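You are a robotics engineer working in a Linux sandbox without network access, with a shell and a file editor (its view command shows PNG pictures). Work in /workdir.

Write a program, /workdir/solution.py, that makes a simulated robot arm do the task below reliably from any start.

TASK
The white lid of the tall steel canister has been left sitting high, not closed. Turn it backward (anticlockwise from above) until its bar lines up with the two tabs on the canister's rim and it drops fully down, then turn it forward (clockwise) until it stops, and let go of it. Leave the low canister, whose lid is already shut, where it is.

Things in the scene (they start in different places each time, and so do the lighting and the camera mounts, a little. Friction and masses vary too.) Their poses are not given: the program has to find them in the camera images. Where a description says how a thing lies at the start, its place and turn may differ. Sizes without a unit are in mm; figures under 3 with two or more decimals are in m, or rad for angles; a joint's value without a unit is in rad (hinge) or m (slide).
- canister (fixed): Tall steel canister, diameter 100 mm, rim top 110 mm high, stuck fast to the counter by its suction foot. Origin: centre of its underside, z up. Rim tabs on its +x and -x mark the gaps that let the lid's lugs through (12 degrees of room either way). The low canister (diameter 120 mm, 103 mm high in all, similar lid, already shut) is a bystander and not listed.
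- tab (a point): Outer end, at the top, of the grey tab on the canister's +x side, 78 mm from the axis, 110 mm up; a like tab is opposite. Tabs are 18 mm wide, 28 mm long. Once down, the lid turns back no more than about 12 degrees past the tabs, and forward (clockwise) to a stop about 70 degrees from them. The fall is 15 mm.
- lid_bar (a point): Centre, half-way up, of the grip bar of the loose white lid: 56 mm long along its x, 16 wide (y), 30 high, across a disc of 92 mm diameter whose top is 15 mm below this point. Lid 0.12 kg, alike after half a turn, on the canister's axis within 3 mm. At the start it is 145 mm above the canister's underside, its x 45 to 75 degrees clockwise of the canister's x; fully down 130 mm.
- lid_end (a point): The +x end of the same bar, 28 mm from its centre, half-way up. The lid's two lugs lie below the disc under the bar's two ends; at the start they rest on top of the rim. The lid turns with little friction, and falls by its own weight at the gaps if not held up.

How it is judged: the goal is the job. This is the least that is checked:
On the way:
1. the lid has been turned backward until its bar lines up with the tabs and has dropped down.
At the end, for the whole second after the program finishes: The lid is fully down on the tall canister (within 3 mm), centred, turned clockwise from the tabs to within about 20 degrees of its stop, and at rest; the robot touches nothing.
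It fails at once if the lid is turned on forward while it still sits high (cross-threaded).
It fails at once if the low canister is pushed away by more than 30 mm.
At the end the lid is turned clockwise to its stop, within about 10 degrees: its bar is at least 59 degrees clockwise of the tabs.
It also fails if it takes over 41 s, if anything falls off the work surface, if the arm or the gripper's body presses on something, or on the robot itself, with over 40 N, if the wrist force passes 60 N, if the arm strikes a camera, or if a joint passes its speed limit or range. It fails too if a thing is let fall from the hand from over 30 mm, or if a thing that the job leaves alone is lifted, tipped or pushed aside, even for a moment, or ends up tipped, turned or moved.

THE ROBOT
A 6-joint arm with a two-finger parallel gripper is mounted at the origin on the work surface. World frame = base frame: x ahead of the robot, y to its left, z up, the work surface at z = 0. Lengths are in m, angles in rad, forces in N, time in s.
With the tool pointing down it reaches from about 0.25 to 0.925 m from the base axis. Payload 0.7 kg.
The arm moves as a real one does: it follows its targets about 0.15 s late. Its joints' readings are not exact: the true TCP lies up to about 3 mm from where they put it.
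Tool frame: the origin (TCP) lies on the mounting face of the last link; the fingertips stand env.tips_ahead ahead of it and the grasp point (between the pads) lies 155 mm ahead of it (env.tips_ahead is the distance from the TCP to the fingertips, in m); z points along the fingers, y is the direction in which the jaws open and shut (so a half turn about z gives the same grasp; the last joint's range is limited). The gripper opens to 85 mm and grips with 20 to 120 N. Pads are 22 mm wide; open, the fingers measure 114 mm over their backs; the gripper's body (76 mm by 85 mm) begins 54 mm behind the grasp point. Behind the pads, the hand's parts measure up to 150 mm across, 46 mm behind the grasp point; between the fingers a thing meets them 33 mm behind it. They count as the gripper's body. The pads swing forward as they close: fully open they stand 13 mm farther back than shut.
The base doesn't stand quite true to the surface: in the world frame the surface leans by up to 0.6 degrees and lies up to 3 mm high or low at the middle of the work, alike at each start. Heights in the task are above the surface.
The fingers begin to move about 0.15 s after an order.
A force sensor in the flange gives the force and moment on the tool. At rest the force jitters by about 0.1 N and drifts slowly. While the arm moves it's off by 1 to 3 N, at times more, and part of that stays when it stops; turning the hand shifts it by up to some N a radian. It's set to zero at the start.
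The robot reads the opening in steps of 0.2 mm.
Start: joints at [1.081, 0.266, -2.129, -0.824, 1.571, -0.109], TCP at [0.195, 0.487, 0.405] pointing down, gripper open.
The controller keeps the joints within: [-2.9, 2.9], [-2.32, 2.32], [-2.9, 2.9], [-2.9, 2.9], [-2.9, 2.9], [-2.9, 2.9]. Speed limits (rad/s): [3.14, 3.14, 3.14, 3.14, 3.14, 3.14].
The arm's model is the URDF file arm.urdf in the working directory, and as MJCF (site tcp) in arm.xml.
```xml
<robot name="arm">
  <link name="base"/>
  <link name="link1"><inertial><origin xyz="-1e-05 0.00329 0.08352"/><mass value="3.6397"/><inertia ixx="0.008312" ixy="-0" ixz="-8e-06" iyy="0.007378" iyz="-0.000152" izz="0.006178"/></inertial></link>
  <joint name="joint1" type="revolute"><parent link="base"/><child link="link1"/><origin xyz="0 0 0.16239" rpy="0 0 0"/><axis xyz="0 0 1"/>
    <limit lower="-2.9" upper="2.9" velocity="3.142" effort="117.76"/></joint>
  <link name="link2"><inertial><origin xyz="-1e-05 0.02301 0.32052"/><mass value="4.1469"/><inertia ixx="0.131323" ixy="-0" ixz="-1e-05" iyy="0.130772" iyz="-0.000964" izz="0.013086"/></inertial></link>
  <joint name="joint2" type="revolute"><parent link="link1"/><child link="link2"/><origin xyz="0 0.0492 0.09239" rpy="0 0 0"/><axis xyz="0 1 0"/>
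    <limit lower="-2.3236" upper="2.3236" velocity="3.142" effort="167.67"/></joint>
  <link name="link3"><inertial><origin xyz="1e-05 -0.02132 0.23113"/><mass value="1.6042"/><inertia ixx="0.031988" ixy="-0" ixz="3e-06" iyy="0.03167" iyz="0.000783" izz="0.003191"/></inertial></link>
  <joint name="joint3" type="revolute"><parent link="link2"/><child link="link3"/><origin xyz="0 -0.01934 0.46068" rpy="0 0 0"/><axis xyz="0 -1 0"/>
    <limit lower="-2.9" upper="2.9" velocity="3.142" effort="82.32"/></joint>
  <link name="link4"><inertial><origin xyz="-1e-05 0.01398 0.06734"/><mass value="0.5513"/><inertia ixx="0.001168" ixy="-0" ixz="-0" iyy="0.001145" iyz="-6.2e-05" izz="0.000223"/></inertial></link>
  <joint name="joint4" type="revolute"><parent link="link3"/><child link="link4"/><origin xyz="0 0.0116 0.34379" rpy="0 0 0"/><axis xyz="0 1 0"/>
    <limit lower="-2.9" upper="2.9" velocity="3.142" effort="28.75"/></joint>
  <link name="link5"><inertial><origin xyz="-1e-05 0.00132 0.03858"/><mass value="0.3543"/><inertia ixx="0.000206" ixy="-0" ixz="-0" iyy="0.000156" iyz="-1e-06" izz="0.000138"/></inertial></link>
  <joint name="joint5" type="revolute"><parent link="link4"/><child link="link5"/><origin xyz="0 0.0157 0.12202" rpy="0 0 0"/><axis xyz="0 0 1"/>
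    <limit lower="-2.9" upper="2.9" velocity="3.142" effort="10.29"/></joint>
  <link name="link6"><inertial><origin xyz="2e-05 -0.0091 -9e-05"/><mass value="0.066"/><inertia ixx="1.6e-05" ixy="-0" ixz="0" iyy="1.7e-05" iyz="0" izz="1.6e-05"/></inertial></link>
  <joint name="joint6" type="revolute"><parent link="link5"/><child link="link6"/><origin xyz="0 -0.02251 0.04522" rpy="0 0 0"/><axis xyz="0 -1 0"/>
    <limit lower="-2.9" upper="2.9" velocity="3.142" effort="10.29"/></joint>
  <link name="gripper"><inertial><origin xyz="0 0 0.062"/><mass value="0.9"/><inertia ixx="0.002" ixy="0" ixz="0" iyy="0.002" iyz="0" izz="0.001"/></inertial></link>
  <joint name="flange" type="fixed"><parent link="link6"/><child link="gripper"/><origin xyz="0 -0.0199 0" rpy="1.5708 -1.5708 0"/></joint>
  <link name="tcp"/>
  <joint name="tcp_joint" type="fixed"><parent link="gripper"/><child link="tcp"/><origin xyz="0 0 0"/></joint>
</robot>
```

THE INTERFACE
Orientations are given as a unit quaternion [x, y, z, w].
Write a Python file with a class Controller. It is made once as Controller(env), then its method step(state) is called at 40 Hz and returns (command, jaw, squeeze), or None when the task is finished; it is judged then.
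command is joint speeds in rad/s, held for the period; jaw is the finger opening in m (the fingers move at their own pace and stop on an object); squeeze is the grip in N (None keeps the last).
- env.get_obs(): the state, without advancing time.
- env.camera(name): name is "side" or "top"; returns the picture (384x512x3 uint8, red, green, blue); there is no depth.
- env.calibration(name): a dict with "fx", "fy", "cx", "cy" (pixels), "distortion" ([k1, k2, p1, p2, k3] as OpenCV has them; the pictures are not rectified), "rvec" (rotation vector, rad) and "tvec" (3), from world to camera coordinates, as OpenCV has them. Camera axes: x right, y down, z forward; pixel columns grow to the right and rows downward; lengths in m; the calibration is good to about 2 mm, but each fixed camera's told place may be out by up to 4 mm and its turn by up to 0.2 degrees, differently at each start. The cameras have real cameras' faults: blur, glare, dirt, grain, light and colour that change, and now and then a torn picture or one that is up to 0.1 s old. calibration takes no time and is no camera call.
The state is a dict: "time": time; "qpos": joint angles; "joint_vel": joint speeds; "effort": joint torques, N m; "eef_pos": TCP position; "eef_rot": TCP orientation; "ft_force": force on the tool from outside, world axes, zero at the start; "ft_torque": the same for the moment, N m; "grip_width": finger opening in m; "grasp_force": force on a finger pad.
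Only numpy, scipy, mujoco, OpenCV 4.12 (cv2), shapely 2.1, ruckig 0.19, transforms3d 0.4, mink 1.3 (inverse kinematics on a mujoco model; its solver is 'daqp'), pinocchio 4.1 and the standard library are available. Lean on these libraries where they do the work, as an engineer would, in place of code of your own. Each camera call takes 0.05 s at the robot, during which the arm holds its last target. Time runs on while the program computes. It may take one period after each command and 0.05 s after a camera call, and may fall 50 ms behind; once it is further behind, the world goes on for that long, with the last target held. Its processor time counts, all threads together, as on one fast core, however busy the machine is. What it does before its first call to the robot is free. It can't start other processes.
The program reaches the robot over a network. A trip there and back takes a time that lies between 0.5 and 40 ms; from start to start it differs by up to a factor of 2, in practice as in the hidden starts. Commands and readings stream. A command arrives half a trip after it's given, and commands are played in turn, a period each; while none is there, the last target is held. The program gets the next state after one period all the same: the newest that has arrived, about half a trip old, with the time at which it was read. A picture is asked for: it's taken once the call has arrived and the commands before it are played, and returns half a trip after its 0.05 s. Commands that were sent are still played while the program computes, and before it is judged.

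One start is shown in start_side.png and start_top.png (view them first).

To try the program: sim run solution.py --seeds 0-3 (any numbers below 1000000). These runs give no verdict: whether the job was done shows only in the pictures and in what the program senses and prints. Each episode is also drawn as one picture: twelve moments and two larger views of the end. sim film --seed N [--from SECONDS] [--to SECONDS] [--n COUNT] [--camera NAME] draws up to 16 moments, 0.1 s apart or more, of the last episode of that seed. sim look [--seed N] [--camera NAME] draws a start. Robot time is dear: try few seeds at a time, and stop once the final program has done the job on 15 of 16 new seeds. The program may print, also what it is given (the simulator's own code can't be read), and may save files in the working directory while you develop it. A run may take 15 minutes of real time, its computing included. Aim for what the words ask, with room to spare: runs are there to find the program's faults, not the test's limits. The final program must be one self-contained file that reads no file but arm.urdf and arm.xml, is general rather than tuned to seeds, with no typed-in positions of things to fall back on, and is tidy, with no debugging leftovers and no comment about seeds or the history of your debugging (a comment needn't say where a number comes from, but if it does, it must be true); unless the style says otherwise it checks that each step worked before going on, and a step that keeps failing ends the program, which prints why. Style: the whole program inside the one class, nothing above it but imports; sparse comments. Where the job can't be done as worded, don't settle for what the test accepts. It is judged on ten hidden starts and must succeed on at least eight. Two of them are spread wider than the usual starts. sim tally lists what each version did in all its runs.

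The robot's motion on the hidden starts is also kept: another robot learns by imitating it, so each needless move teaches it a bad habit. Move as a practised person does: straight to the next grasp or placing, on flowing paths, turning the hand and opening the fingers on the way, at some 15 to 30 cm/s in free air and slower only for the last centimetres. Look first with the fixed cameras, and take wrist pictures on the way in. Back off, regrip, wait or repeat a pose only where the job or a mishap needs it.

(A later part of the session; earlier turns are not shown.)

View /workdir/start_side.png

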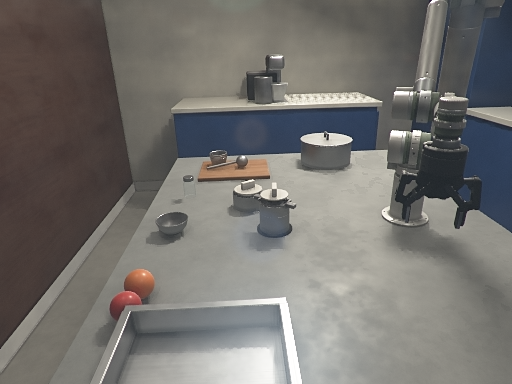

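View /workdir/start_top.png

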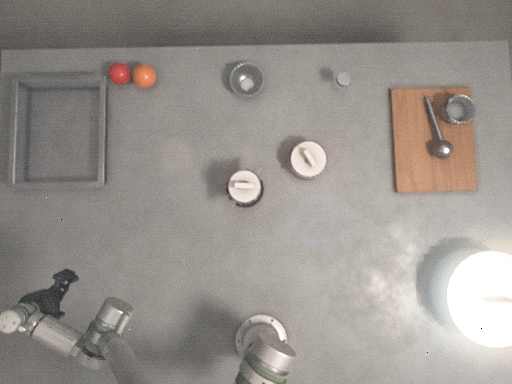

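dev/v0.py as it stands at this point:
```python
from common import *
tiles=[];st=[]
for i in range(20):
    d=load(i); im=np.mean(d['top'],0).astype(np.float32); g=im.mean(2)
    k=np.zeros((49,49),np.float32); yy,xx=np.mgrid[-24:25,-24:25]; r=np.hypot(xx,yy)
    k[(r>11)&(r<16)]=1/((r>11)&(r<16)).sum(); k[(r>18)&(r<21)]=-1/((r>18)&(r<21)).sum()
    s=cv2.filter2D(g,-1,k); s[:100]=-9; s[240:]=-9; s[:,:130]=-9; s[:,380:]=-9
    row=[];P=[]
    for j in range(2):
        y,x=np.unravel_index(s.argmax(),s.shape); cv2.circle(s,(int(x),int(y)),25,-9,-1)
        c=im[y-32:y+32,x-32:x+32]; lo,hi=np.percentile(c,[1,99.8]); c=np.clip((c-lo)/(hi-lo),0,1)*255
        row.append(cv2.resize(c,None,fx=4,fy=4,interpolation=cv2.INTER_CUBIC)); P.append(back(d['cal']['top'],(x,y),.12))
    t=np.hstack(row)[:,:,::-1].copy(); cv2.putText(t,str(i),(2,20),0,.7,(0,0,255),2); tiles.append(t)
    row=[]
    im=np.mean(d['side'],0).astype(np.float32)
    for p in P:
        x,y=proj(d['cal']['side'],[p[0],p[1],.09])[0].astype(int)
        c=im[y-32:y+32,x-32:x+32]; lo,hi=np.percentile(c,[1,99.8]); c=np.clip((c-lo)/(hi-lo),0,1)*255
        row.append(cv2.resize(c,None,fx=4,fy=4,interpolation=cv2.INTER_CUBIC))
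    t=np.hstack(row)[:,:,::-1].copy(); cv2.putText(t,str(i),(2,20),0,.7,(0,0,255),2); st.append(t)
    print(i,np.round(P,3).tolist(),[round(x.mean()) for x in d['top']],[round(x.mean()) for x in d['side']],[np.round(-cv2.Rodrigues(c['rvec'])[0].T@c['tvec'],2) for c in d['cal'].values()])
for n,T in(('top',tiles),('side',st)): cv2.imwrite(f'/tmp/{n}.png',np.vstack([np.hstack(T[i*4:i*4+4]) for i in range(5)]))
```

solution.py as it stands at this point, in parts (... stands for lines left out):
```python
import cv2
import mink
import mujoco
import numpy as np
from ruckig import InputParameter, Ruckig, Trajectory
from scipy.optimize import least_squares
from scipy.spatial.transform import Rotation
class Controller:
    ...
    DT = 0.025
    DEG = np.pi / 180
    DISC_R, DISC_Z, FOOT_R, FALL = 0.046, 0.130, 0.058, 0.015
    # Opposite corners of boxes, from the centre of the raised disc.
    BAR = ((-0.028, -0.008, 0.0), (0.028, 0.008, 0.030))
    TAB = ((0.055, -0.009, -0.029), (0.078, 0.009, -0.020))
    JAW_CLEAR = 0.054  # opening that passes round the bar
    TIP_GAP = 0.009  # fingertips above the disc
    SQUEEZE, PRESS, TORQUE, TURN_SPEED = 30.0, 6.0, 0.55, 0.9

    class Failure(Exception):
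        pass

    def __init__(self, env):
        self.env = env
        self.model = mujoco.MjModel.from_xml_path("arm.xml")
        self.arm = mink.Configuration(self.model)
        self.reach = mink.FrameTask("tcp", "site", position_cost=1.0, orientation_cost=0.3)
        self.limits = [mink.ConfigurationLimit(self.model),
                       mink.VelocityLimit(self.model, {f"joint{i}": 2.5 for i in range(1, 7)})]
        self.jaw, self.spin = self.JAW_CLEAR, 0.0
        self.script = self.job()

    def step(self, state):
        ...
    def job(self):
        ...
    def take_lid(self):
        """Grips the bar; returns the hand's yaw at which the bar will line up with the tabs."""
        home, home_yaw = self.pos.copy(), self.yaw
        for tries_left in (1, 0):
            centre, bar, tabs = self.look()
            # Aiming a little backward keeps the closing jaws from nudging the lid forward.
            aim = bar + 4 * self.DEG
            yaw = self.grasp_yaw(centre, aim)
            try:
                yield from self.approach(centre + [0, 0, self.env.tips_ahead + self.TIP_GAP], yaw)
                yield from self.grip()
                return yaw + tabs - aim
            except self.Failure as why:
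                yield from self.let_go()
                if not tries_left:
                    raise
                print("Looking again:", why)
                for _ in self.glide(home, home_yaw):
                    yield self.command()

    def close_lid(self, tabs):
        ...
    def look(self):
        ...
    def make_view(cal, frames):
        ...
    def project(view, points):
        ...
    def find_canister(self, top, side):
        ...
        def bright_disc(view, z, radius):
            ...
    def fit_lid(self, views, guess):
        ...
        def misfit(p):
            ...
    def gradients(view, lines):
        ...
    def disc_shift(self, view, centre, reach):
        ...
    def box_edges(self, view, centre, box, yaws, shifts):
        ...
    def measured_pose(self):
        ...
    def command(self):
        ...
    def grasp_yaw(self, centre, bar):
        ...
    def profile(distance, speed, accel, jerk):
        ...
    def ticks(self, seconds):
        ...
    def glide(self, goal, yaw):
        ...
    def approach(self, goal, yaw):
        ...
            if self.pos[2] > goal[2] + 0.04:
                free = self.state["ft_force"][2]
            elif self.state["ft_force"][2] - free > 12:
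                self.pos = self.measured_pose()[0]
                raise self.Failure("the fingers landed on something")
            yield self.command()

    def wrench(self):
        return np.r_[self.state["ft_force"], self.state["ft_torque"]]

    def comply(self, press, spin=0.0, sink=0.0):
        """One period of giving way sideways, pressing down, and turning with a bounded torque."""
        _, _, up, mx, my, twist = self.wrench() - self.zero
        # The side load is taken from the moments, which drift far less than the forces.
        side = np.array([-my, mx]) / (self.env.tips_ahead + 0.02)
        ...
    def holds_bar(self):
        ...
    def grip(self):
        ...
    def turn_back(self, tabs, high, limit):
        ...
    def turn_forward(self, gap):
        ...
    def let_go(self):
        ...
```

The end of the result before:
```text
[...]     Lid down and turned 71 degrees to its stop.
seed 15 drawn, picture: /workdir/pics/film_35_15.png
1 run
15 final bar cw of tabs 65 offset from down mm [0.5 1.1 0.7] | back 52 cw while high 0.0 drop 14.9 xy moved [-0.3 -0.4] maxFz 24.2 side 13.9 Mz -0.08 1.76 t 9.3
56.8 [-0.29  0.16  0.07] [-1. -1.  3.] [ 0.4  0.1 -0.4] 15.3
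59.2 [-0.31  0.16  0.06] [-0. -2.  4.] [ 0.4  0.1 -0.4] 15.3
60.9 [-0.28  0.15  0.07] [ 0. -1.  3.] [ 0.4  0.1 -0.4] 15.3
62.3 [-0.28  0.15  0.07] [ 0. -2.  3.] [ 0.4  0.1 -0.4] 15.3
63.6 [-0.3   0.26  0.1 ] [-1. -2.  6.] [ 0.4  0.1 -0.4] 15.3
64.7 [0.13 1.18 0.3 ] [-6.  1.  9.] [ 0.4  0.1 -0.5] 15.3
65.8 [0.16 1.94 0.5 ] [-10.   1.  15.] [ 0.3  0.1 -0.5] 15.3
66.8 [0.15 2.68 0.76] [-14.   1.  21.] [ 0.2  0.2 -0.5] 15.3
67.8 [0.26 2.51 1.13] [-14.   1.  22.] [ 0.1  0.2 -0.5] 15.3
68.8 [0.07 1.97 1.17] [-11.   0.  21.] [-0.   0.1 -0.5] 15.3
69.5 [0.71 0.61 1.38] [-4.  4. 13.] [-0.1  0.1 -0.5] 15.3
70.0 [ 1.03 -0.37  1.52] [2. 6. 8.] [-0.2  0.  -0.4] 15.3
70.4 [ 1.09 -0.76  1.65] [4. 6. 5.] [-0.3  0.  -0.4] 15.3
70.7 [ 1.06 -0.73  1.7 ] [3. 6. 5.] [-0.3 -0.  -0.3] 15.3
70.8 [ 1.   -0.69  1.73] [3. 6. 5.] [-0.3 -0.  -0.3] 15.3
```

```bash
cd /workdir; python3 - <<'E'
s=open('solution.py').read()
s=s.replace("""    SQUEEZE, PRESS, TORQUE, TURN_SPEED = 30.0, 6.0, 0.55, 0.9
""","""    SQUEEZE, PRESS = 30.0, 6.0  # N
    TORQUE, TURN_SPEED = 0.55, 0.9  # N m, rad/s
""")
s=s.replace("        self.jaw, self.spin = self.JAW_CLEAR, 0.0\n","        self.jaw, self.spin, self.zero = self.JAW_CLEAR, 0.0, np.zeros(6)\n")
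s=s.replace("    def wrench(self):","    # Contact\n\n    def wrench(self):")
s=s.replace('''            try:
                yield from self.approach''','''            try:
                yield from self.approach''')
open('solution.py','w').write(s)
E
sed -n '1,85p;195,400p' solution.py; sim run solution.py --seeds 100-115 | tee /tmp/final.txt
```

```text
import cv2
import mink
import mujoco
import numpy as np
from ruckig import InputParameter, Ruckig, Trajectory
from scipy.optimize import least_squares
from scipy.spatial.transform import Rotation


class Controller:
    """Closes the bayonet lid: find it with both cameras, then turn it by feel."""

    DT = 0.025
    DEG = np.pi / 180
    DISC_R, DISC_Z, FOOT_R, FALL = 0.046, 0.130, 0.058, 0.015
    # Opposite corners of boxes, from the centre of the raised disc.
    BAR = ((-0.028, -0.008, 0.0), (0.028, 0.008, 0.030))
    TAB = ((0.055, -0.009, -0.029), (0.078, 0.009, -0.020))
    JAW_CLEAR = 0.054  # opening that passes round the bar
    TIP_GAP = 0.009  # fingertips above the disc
    SQUEEZE, PRESS = 30.0, 6.0  # N
    TORQUE, TURN_SPEED = 0.55, 0.9  # N m, rad/s

    class Failure(Exception):
        pass

    def __init__(self, env):
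        self.env = env
        self.model = mujoco.MjModel.from_xml_path("arm.xml")
        self.arm = mink.Configuration(self.model)
        self.reach = mink.FrameTask("tcp", "site", position_cost=1.0, orientation_cost=0.3)
        self.limits = [mink.ConfigurationLimit(self.model),
                       mink.VelocityLimit(self.model, {f"joint{i}": 2.5 for i in range(1, 7)})]
        self.jaw, self.spin, self.zero = self.JAW_CLEAR, 0.0, np.zeros(6)
        self.script = self.job()

    def step(self, state):
        self.state = state
        try:
            return next(self.script, None)
        except self.Failure as why:
            print("Stopped:", why)
            return None

    def job(self):
        self.arm.update(self.state["qpos"])
        self.pos, self.yaw = self.measured_pose()
        tabs = yield from self.take_lid()
        yield from self.close_lid(tabs)
        yield from self.let_go()

    def take_lid(self):
        """Grips the bar; returns the hand's yaw at which the bar will line up with the tabs."""
        home, home_yaw = self.pos.copy(), self.yaw
        for tries_left in (1, 0):
            centre, bar, tabs = self.look()
            # Aiming a little backward keeps the closing jaws from nudging the lid forward.
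            aim = bar + 4 * self.DEG
            yaw = self.grasp_yaw(centre, aim)
            try:
                yield from self.approach(centre + [0, 0, self.env.tips_ahead + self.TIP_GAP], yaw)
                yield from self.grip()
                return yaw + tabs - aim
            except self.Failure as why:
                yield from self.let_go()
                if not tries_left:
                    raise
                print("Looking again:", why)
                for _ in self.glide(home, home_yaw):
                    yield self.command()

    def close_lid(self, tabs):
        high, start = self.measured_pose()
        for _ in range(3):
            try:
                gap = yield from self.turn_back(tabs, high[2], start + 110 * self.DEG)
                turned = yield from self.turn_forward(gap)
            except self.Failure:
                yield from self.let_go()
                raise
            if turned > 52 * self.DEG:
                print(f"Lid down and turned {turned / self.DEG:.0f} degrees to its stop.")
                return
            print(f"The lid jammed after {turned / self.DEG:.0f} degrees.")
            tabs = gap
        for axis, i, j in np.ndindex(3, 2, 2):
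            m, n = (axis + 1) % 3, (axis + 2) % 3
            seen = np.maximum(facing[i, :, m], facing[j, :, n])
            if not seen.any():
                continue
            edge = box[0] + np.outer(np.linspace(0.1, 0.9, 10), box[1] - box[0])
            edge[:, m], edge[:, n] = box[i, m], box[j, n]
            uv = self.project(view, centre + edge @ R.transpose(0, 2, 1))
            across, along = self.gradients(view, uv + shifts[:, None, None])
            strength = np.linalg.norm(across.mean(axis=-2), axis=-1)
            clutter = np.sqrt((across.var(axis=-2) + 3 * along.mean(axis=-2) ** 2).sum(axis=-1))
            length = np.linalg.norm(uv[:, -1] - uv[:, 0], axis=-1)
            total += seen * length * (strength / (strength + clutter + 0.04) - 0.25)
        return total

    # Motion

    def measured_pose(self):
        x_axis = Rotation.from_quat(self.state["eef_rot"]).apply([1, 0, 0])
        yaw = np.arctan2(x_axis[1], x_axis[0])
        near = self.state["qpos"][0] - self.state["qpos"][5]
        return np.array(self.state["eef_pos"]), near + (yaw - near + np.pi) % (2 * np.pi) - np.pi

    def command(self):
        """Joint speeds that take the arm's target to self.pos and self.yaw, tool down."""
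        down = mink.SO3.from_rpy_radians(np.pi, 0.0, self.yaw)
        self.reach.set_target(mink.SE3.from_rotation_and_translation(down, self.pos))
        speeds = mink.solve_ik(self.arm, [self.reach], self.DT, "daqp", 1e-8, limits=self.limits)
        self.arm.integrate_inplace(speeds, self.DT)
        return speeds, self.jaw, self.SQUEEZE

    def grasp_yaw(self, centre, bar):
        """Of the equivalent grasps, the nearest that leaves the last joint room for both turns."""
        yaws = bar + np.pi * np.arange(-2, 3)
        wrist = np.arctan2(centre[1], centre[0]) - yaws
        overrun = np.maximum(np.maximum(wrist + 40 * self.DEG, 100 * self.DEG - wrist) - 2.8, 0)
        return yaws[np.argmin(100 * overrun + np.abs(wrist - self.state["qpos"][5]))]

    @staticmethod
    def profile(distance, speed, accel, jerk):
        """Duration of a smooth move, and the share of it done at a given time."""
        distance = max(distance, 1e-4)
        move, path = InputParameter(1), Trajectory(1)
        move.target_position = [distance]
        move.max_velocity, move.max_acceleration, move.max_jerk = [speed], [accel], [jerk]
        Ruckig(1).calculate(move, path)
        return path.duration, lambda t: path.at_time(np.clip(t, 0, path.duration))[0][0] / distance

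    def ticks(self, seconds):
        return np.arange(0, seconds, self.DT) + self.DT

    def glide(self, goal, yaw):
        """Steps the target across to the goal, with the change of height blended into the end."""
        start, yaw0 = self.pos.copy(), self.yaw
        distance = np.linalg.norm((goal - start)[:2])
        swing = np.arctan2(goal[1], goal[0]) - np.arctan2(start[1], start[0])
        wrist_turn = abs(swing - (yaw - yaw0))
        speed = np.clip(1.6 * distance / (wrist_turn + 1e-6), 0.05, 0.30)
        t_across, across = self.profile(distance, speed, 0.6, 3.0)
        t_height, height = self.profile(abs(goal[2] - start[2]), 0.15, 0.4, 2.0)
        delay = max(t_across - 0.62 * t_height, 0)
        for t in self.ticks(max(delay + t_height, t_across)):
            self.pos = start + (goal - start) * [across(t), across(t), height(t - delay)]
            self.yaw = yaw0 + (yaw - yaw0) * across(t)
            yield

    def approach(self, goal, yaw):
        free = self.state["ft_force"][2]
        for _ in self.glide(goal, yaw):
            if self.pos[2] > goal[2] + 0.04:
                free = self.state["ft_force"][2]
            elif self.state["ft_force"][2] - free > 12:
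                self.pos = self.measured_pose()[0]
                raise self.Failure("the fingers landed on something")
            yield self.command()

    # Contact

    def wrench(self):
        return np.r_[self.state["ft_force"], self.state["ft_torque"]]

    def comply(self, press, spin=0.0, sink=0.0):
        """One period of giving way sideways, pressing down, and turning with a bounded torque."""
        _, _, up, mx, my, twist = self.wrench() - self.zero
        # The side load is taken from the moments, which drift far less than the forces.
        side = np.array([-my, mx]) / (self.env.tips_ahead + 0.02)
        side *= max(1 - 1.5 / (np.linalg.norm(side) + 1e-9), 0)
        self.pos[:2] += np.clip(0.0007 * side, -0.02, 0.02) * self.DT
        self.pos[2] += np.clip(0.0006 * (up - press) - sink, -0.025, 0.025) * self.DT
        resistance = -np.sign(spin) * twist
        spin *= np.clip(1.5 * (1 - resistance / self.TORQUE), 0, 1)
        self.spin += np.clip(spin - self.spin, -5 * self.DT, 5 * self.DT)
        self.yaw += self.spin * self.DT
        return self.command()

    def holds_bar(self):
        return self.state["grasp_force"] > 10 and self.state["grip_width"] > 0.012

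    def grip(self):
        self.jaw, self.spin = 0.0, 0.0
        self.zero = self.wrench()
        for _ in self.ticks(3.0):
            if self.state["grip_width"] > self.JAW_CLEAR - 0.003 and self.state["grasp_force"] < 1:
                self.zero += 0.3 * (self.wrench() - self.zero)
            if self.holds_bar() and self.state["grip_width"] < 0.020:
                return
            yield self.comply(0.0)
        raise self.Failure("the jaws did not close on the bar")

    def turn_back(self, tabs, high, limit):
        """Turns backward under light pressure and follows the lid down; returns the yaw there."""
        waited = 0.0
        for _ in self.ticks(9.0):
            if not self.holds_bar():
                raise self.Failure("the bar slipped while turning backward")
            pos, yaw = self.measured_pose()
            drop = high - pos[2]
            _, _, up, _, _, twist = self.wrench() - self.zero
            in_gap = drop > 0.003
            if not in_gap and yaw > limit:
                break
            if drop > 0.0015:  # the lugs are entering the gaps, whatever the cameras said
                tabs = min(tabs, yaw + 9 * self.DEG)
            if yaw > tabs - 12 * self.DEG:
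                waited += self.DT
            # A lid that is slow to go down is pressed harder.
            press = self.PRESS + np.clip(4 * (waited - 1), 0, 6)
            seated = drop > self.FALL - 0.0005 or (drop > self.FALL - 0.0025 and up > 0.6 * press)
            if seated and yaw > tabs - 4 * self.DEG:
                return yaw
            spin = np.clip(4 * (tabs - self.yaw), 0.0 if in_gap else 0.15, self.TURN_SPEED)
            if in_gap and twist < -0.7 * self.TORQUE:  # ease off the far side of the gaps
                tabs, spin = min(tabs, yaw), -0.1
            falling = waited > 0 and self.pos[2] > high - self.FALL
            sink = 0.02 * np.clip(1 - up / (0.7 * press), 0, 1) if falling else 0.0
            yield self.comply(press, spin, sink)
        raise self.Failure("the lid did not drop fully down")

    def turn_forward(self, gap):
        """Turns forward until the lid steadily resists; returns the angle turned."""
        resisted = 0.0
        for _ in self.ticks(8.0):
            if not self.holds_bar():
                raise self.Failure("the bar slipped while turning forward")
            turned = gap - self.measured_pose()[1]
            twist = (self.wrench() - self.zero)[5]
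            resisted = resisted + self.DT if twist > 0.75 * self.TORQUE else 0.0
            if resisted > 0.45:
                return turned
            if turned > 95 * self.DEG:
                break
            to_go = self.yaw - (gap - 66 * self.DEG)
            yield self.comply(0.7 * self.PRESS, -np.clip(4 * to_go, 0.25, self.TURN_SPEED))
        raise self.Failure("no stop was felt while turning forward")

    def let_go(self):
        self.jaw = self.JAW_CLEAR
        for _ in self.ticks(1.5):
            if self.state["grip_width"] > 0.020 and self.state["grasp_force"] < 5:
                break
            yield self.command()
        else:
            raise self.Failure("the jaws did not open")
        for _ in self.glide(self.pos + [0, 0, 0.06], self.yaw):
            yield self.command()
seed 100: ran (10.93 s, 0.16 s of it while the program computed)
  peaks (forces smoothed over 0.04 s; joint_speed as a share of its limit): {'wrist_N': 31.58, 'joint_speed': 0.35}
  printed:
    Lid down and turned 69 degrees to its stop.
seed 101: ran (11.24 s, 0.16 s of it while the program computed)
  peaks (forces smoothed over 0.04 s; joint_speed as a share of its limit): {'wrist_N': 27.41, 'joint_speed': 0.28}
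  printed:
    Lid down and turned 69 degrees to its stop.
seed 102: ran (10.77 s, 0.16 s of it while the program computed)
  peaks (forces smoothed over 0.04 s; joint_speed as a share of its limit): {'wrist_N': 22.12, 'joint_speed': 0.3}
  printed:
    Lid down and turned 71 degrees to its stop.
seed 103: ran (11.42 s, 0.16 s of it while the program computed)
  peaks (forces smoothed over 0.04 s; joint_speed as a share of its limit): {'wrist_N': 14.6, 'joint_speed': 0.28}
  printed:
    Lid down and turned 68 degrees to its stop.
seed 104: ran (10.92 s, 0.17 s of it while the program computed)
  peaks (forces smoothed over 0.04 s; joint_speed as a share of its limit): {'wrist_N': 7.61, 'joint_speed': 0.28}
  printed:
    Lid down and turned 71 degrees to its stop.
seed 105: ran (11.27 s, 0.16 s of it while the program computed)
  peaks (forces smoothed over 0.04 s; joint_speed as a share of its limit): {'wrist_N': 24.16, 'joint_speed': 0.28}
  printed:
    Lid down and turned 69 degrees to its stop.
seed 106: ran (11.7 s, 0.17 s of it while the program computed)
  peaks (forces smoothed over 0.04 s; joint_speed as a share of its limit): {'wrist_N': 14.96, 'joint_speed': 0.28}
  printed:
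    Lid down and turned 69 degrees to its stop.
seed 107: ran (11.09 s, 0.17 s of it while the program computed)
  peaks (forces smoothed over 0.04 s; joint_speed as a share of its limit): {'wrist_N': 27.32, 'joint_speed': 0.28}
  printed:
    Lid down and turned 72 degrees to its stop.
seed 108: ran (11.03 s, 0.16 s of it while the program computed)
  peaks (forces smoothed over 0.04 s; joint_speed as a share of its limit): {'wrist_N': 34.64, 'joint_speed': 0.28}
  printed:
    Lid down and turned 68 degrees to its stop.
seed 109: ran (12.32 s, 0.16 s of it while the program computed)
  peaks (forces smoothed over 0.04 s; joint_speed as a share of its limit): {'wrist_N': 21.43, 'joint_speed': 0.28}
  printed:
    Lid down and turned 72 degrees to its stop.
seed 110: ran (11.51 s, 0.16 s of it while the program computed)
  peaks (forces smoothed over 0.04 s; joint_speed as a share of its limit): {'wrist_N': 10.93, 'joint_speed': 0.28}
  printed:
    Lid down and turned 71 degrees to its stop.
seed 111: ran (11.43 s, 0.16 s of it while the program computed)
  peaks (forces smoothed over 0.04 s; joint_speed as a share of its limit): {'wrist_N': 27.09, 'joint_speed': 0.29}
  printed:
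    Lid down and turned 69 degrees to its stop.
seed 112: ran (10.06 s, 0.16 s of it while the program computed)
  peaks (forces smoothed over 0.04 s; joint_speed as a share of its limit): {'wrist_N': 27.16, 'joint_speed': 0.39}
  printed:
    Lid down and turned 70 degrees to its stop.
seed 113: ran (11.08 s, 0.15 s of it while the program computed)
  peaks (forces smoothed over 0.04 s; joint_speed as a share of its limit): {'wrist_N': 23.07, 'joint_speed': 0.28}
  printed:
    Lid down and turned 71 degrees to its stop.
seed 114: ran (12.04 s, 0.16 s of it while the program computed)
  peaks (forces smoothed over 0.04 s; joint_speed as a share of its limit): {'wrist_N': 26.6, 'joint_speed': 0.28}
  printed:
    Lid down and turned 70 degrees to its stop.
seed 115: ran (11.65 s, 0.16 s of it while the program computed)
  peaks (forces smoothed over 0.04 s; joint_speed as a share of its limit): {'wrist_N': 9.57, 'joint_speed': 0.34}
  printed:
    Lid down and turned 69 degrees to its stop.
seed 100 drawn, picture: /workdir/pics/film_51_100.png
seed 101 drawn, picture: /workdir/pics/film_51_101.png
seed 102 drawn, picture: /workdir/pics/film_51_102.png
seed 103 drawn, picture: /workdir/pics/film_51_103.png
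seed 104 drawn, picture: /workdir/pics/film_51_104.png
seed 105 drawn, picture: /workdir/pics/film_51_105.png
seed 106 drawn, picture: /workdir/pics/film_51_106.png
seed 107 drawn, picture: /workdir/pics/film_51_107.png
seed 108 drawn, picture: /workdir/pics/film_51_108.png
seed 109 drawn, picture: /workdir/pics/film_51_109.png
seed 110 drawn, picture: /workdir/pics/film_51_110.png
seed 111 drawn, picture: /workdir/pics/film_51_111.png
seed 112 drawn, picture: /workdir/pics/film_51_112.png
seed 113 drawn, picture: /workdir/pics/film_51_113.png
seed 114 drawn, picture: /workdir/pics/film_51_114.png
seed 115 drawn, picture: /workdir/pics/film_51_115.png
16 run
```

```bash
cd /workdir; python3 - <<'E'
import cv2,numpy as np
S=[];T=[]
for s in range(100,116):
    im=cv2.imread(f'pics/film_51_{s}.png'); a=im[675:,600:][165:345,230:390]; b=im[675:,:600][110:290,160:460]
    a=cv2.resize(a,None,fx=2.4,fy=2.4,interpolation=cv2.INTER_CUBIC); b=cv2.resize(b,None,fx=1.6,fy=1.6,interpolation=cv2.INTER_CUBIC)
    for x,L in((a,S),(b,T)): cv2.putText(x,str(s),(2,20),0,.7,(0,0,255),2); L.append(x)
for n,L in(('s',S),('t',T)): cv2.imwrite(f'/tmp/{n}.png',np.vstack([np.hstack(L[i:i+4]) for i in range(0,16,4)]))
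E
sim tally solution.py
```

View /tmp/s.png

View /tmp/t.png

View /workdir/pics/film_51_108.png

```text
versions 1-1: 2 runs
version 2, dev/probe.py: 18 runs, on seeds 2-19; peak wrist force 0 N, highest fall 0 mm, largest shift of a thing to be left alone 0 mm
version 3, dev/logged.py: 2 runs, on seeds 0-1; peak wrist force 29 N, highest fall 0 mm, largest shift of a thing to be left alone 0 mm
version 4, dev/logged.py: 3 runs, on seeds 1-3; peak wrist force 27 N, highest fall 0 mm, largest shift of a thing to be left alone 0 mm
version 5, dev/logged.py: 1 runs, on seeds 2; peak wrist force 18 N, highest fall 0 mm, largest shift of a thing to be left alone 0 mm
version 6, dev/logged.py: 1 runs, on seeds 4; peak wrist force 18 N, highest fall 0 mm, largest shift of a thing to be left alone 0 mm
version 7, dev/logged.py: 1 runs, on seeds 5; peak wrist force 16 N, highest fall 0 mm, largest shift of a thing to be left alone 0 mm
version 8, dev/logged.py: 1 runs, on seeds 4; peak wrist force 29 N, highest fall 0 mm, largest shift of a thing to be left alone 0 mm
version 9, dev/logged.py: 1 runs, on seeds 11; peak wrist force 15 N, highest fall 0 mm, largest shift of a thing to be left alone 0 mm
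version 10, dev/logged.py: 1 runs, on seeds 6; peak wrist force 1 N, highest fall 0 mm, largest shift of a thing to be left alone 0 mm
version 11, dev/logged.py: 3 runs, on seeds 14-15,18; peak wrist force 27 N, highest fall 0 mm, largest shift of a thing to be left alone 0 mm
version 12, dev/logged.py: 1 runs, on seeds 15; peak wrist force 27 N, highest fall 0 mm, largest shift of a thing to be left alone 0 mm
version 13, solution.py as it stands: 16 runs, on seeds 100-115; peak wrist force 35 N, highest fall 0 mm, largest shift of a thing to be left alone 0 mm
```

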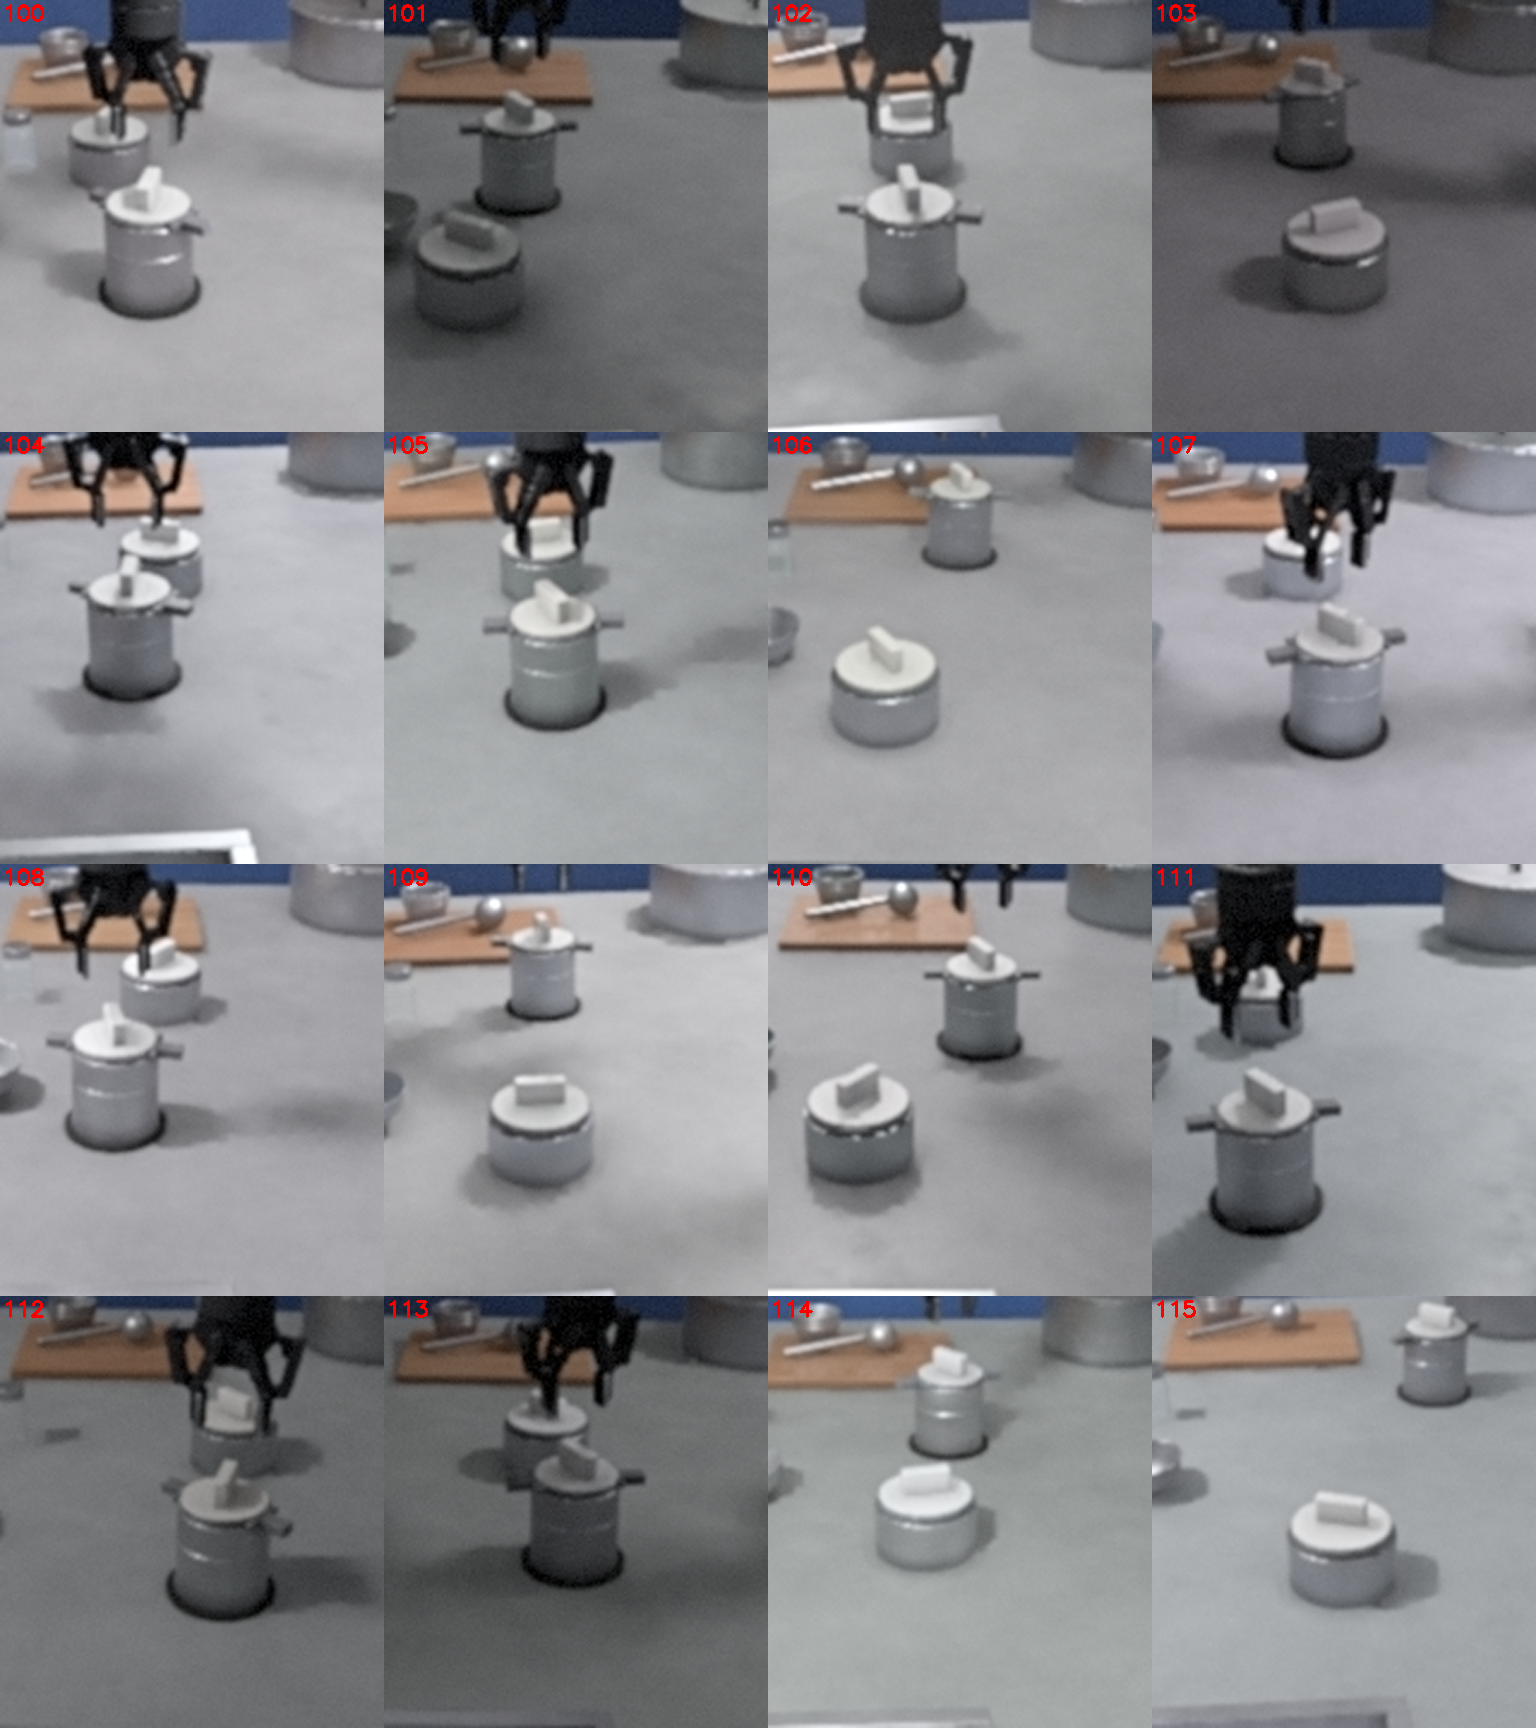

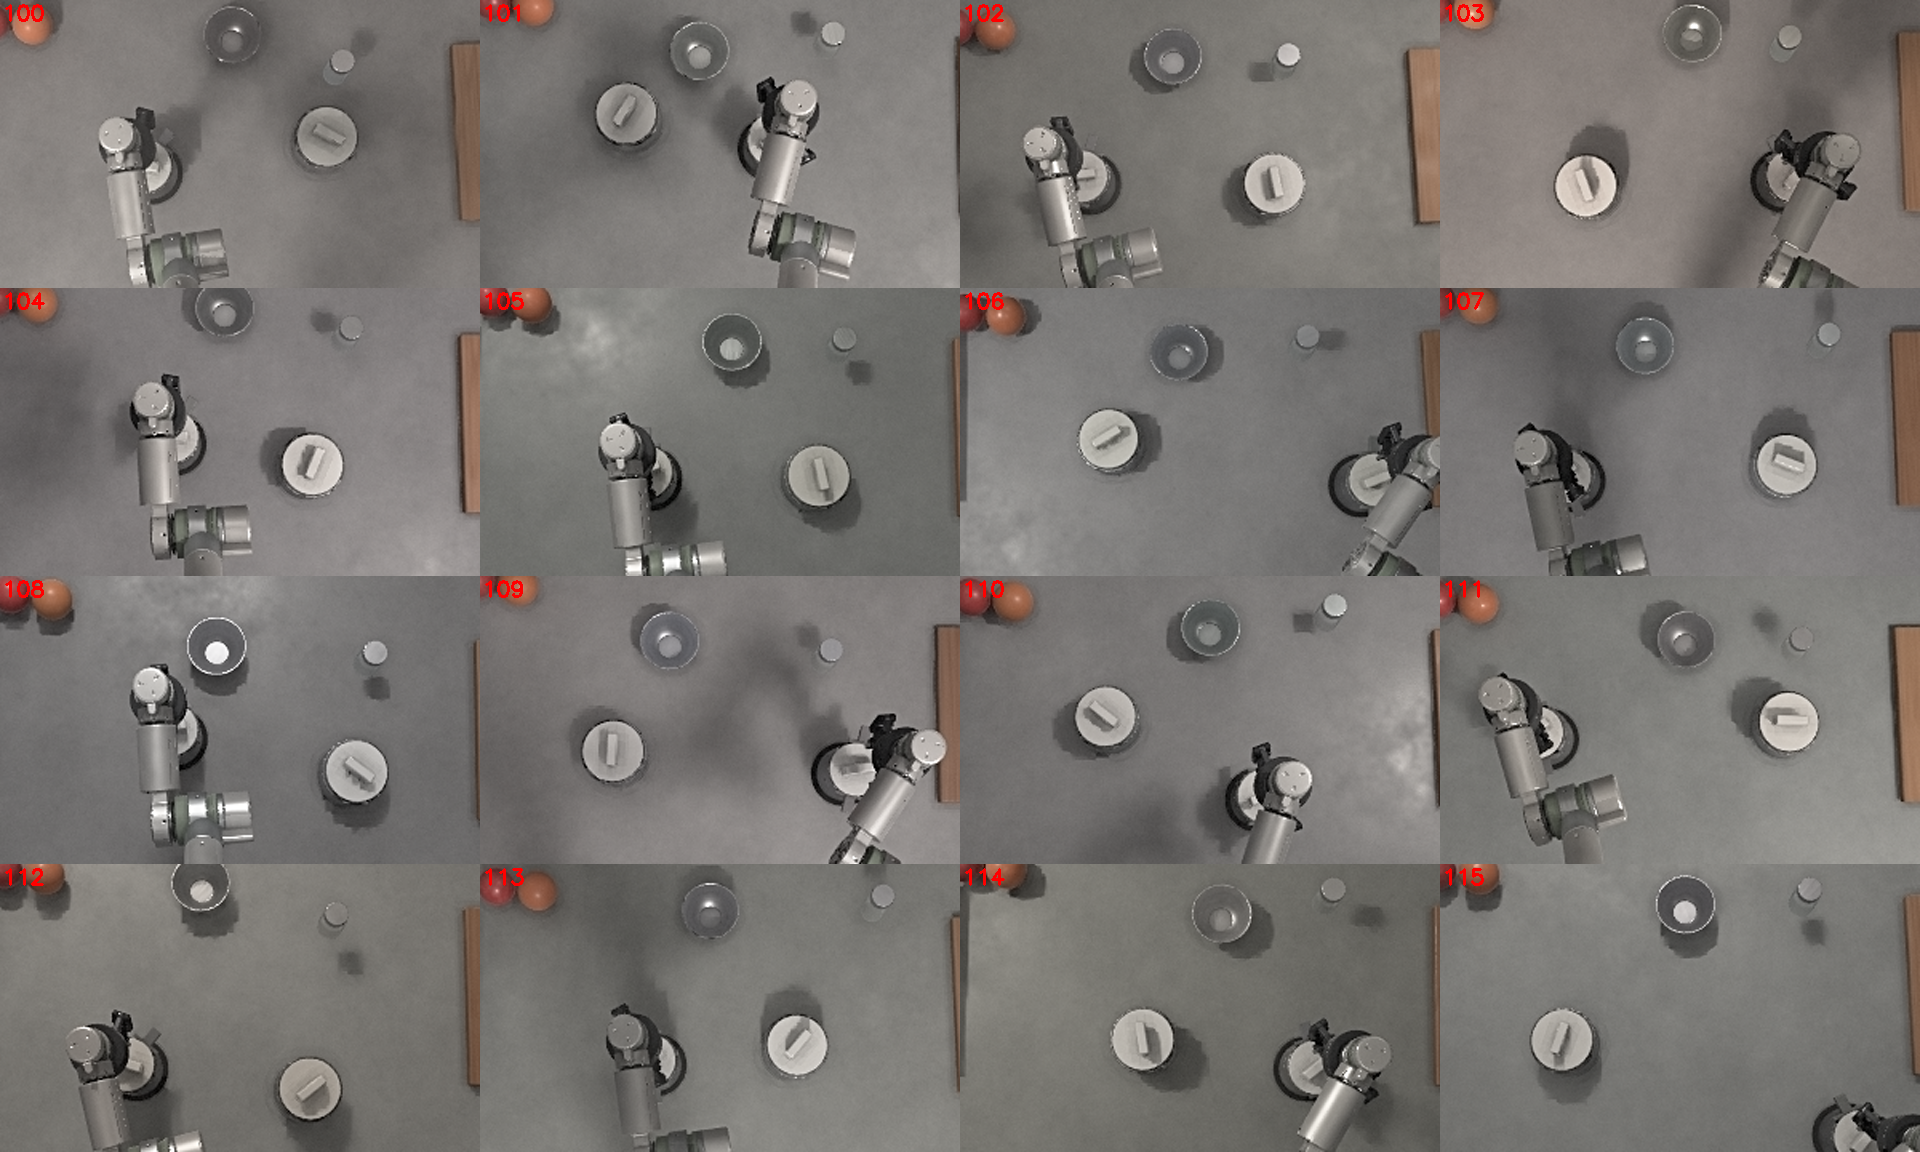

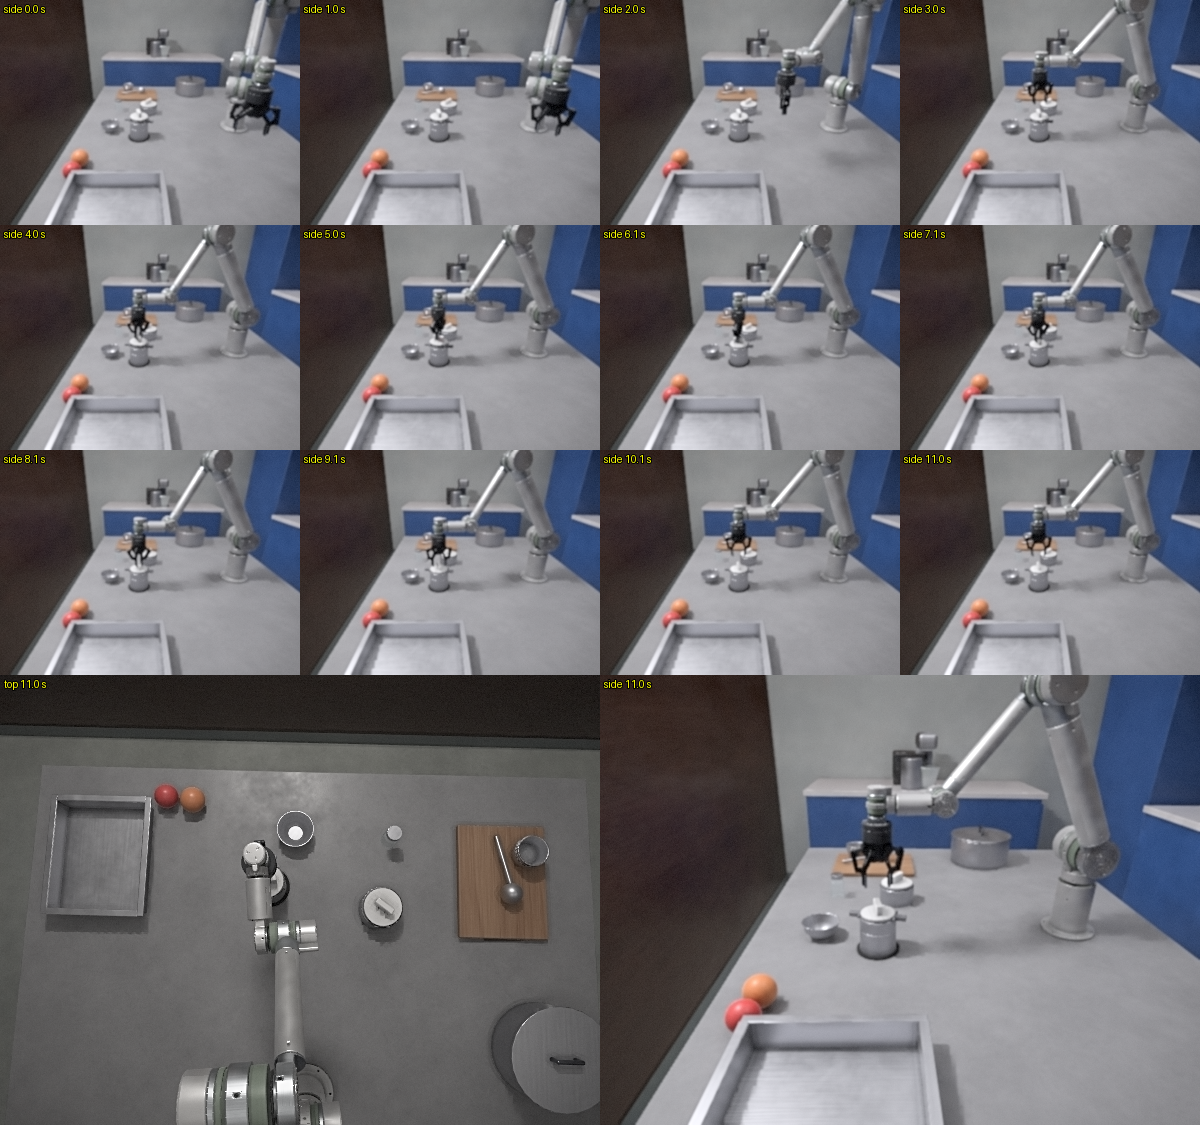

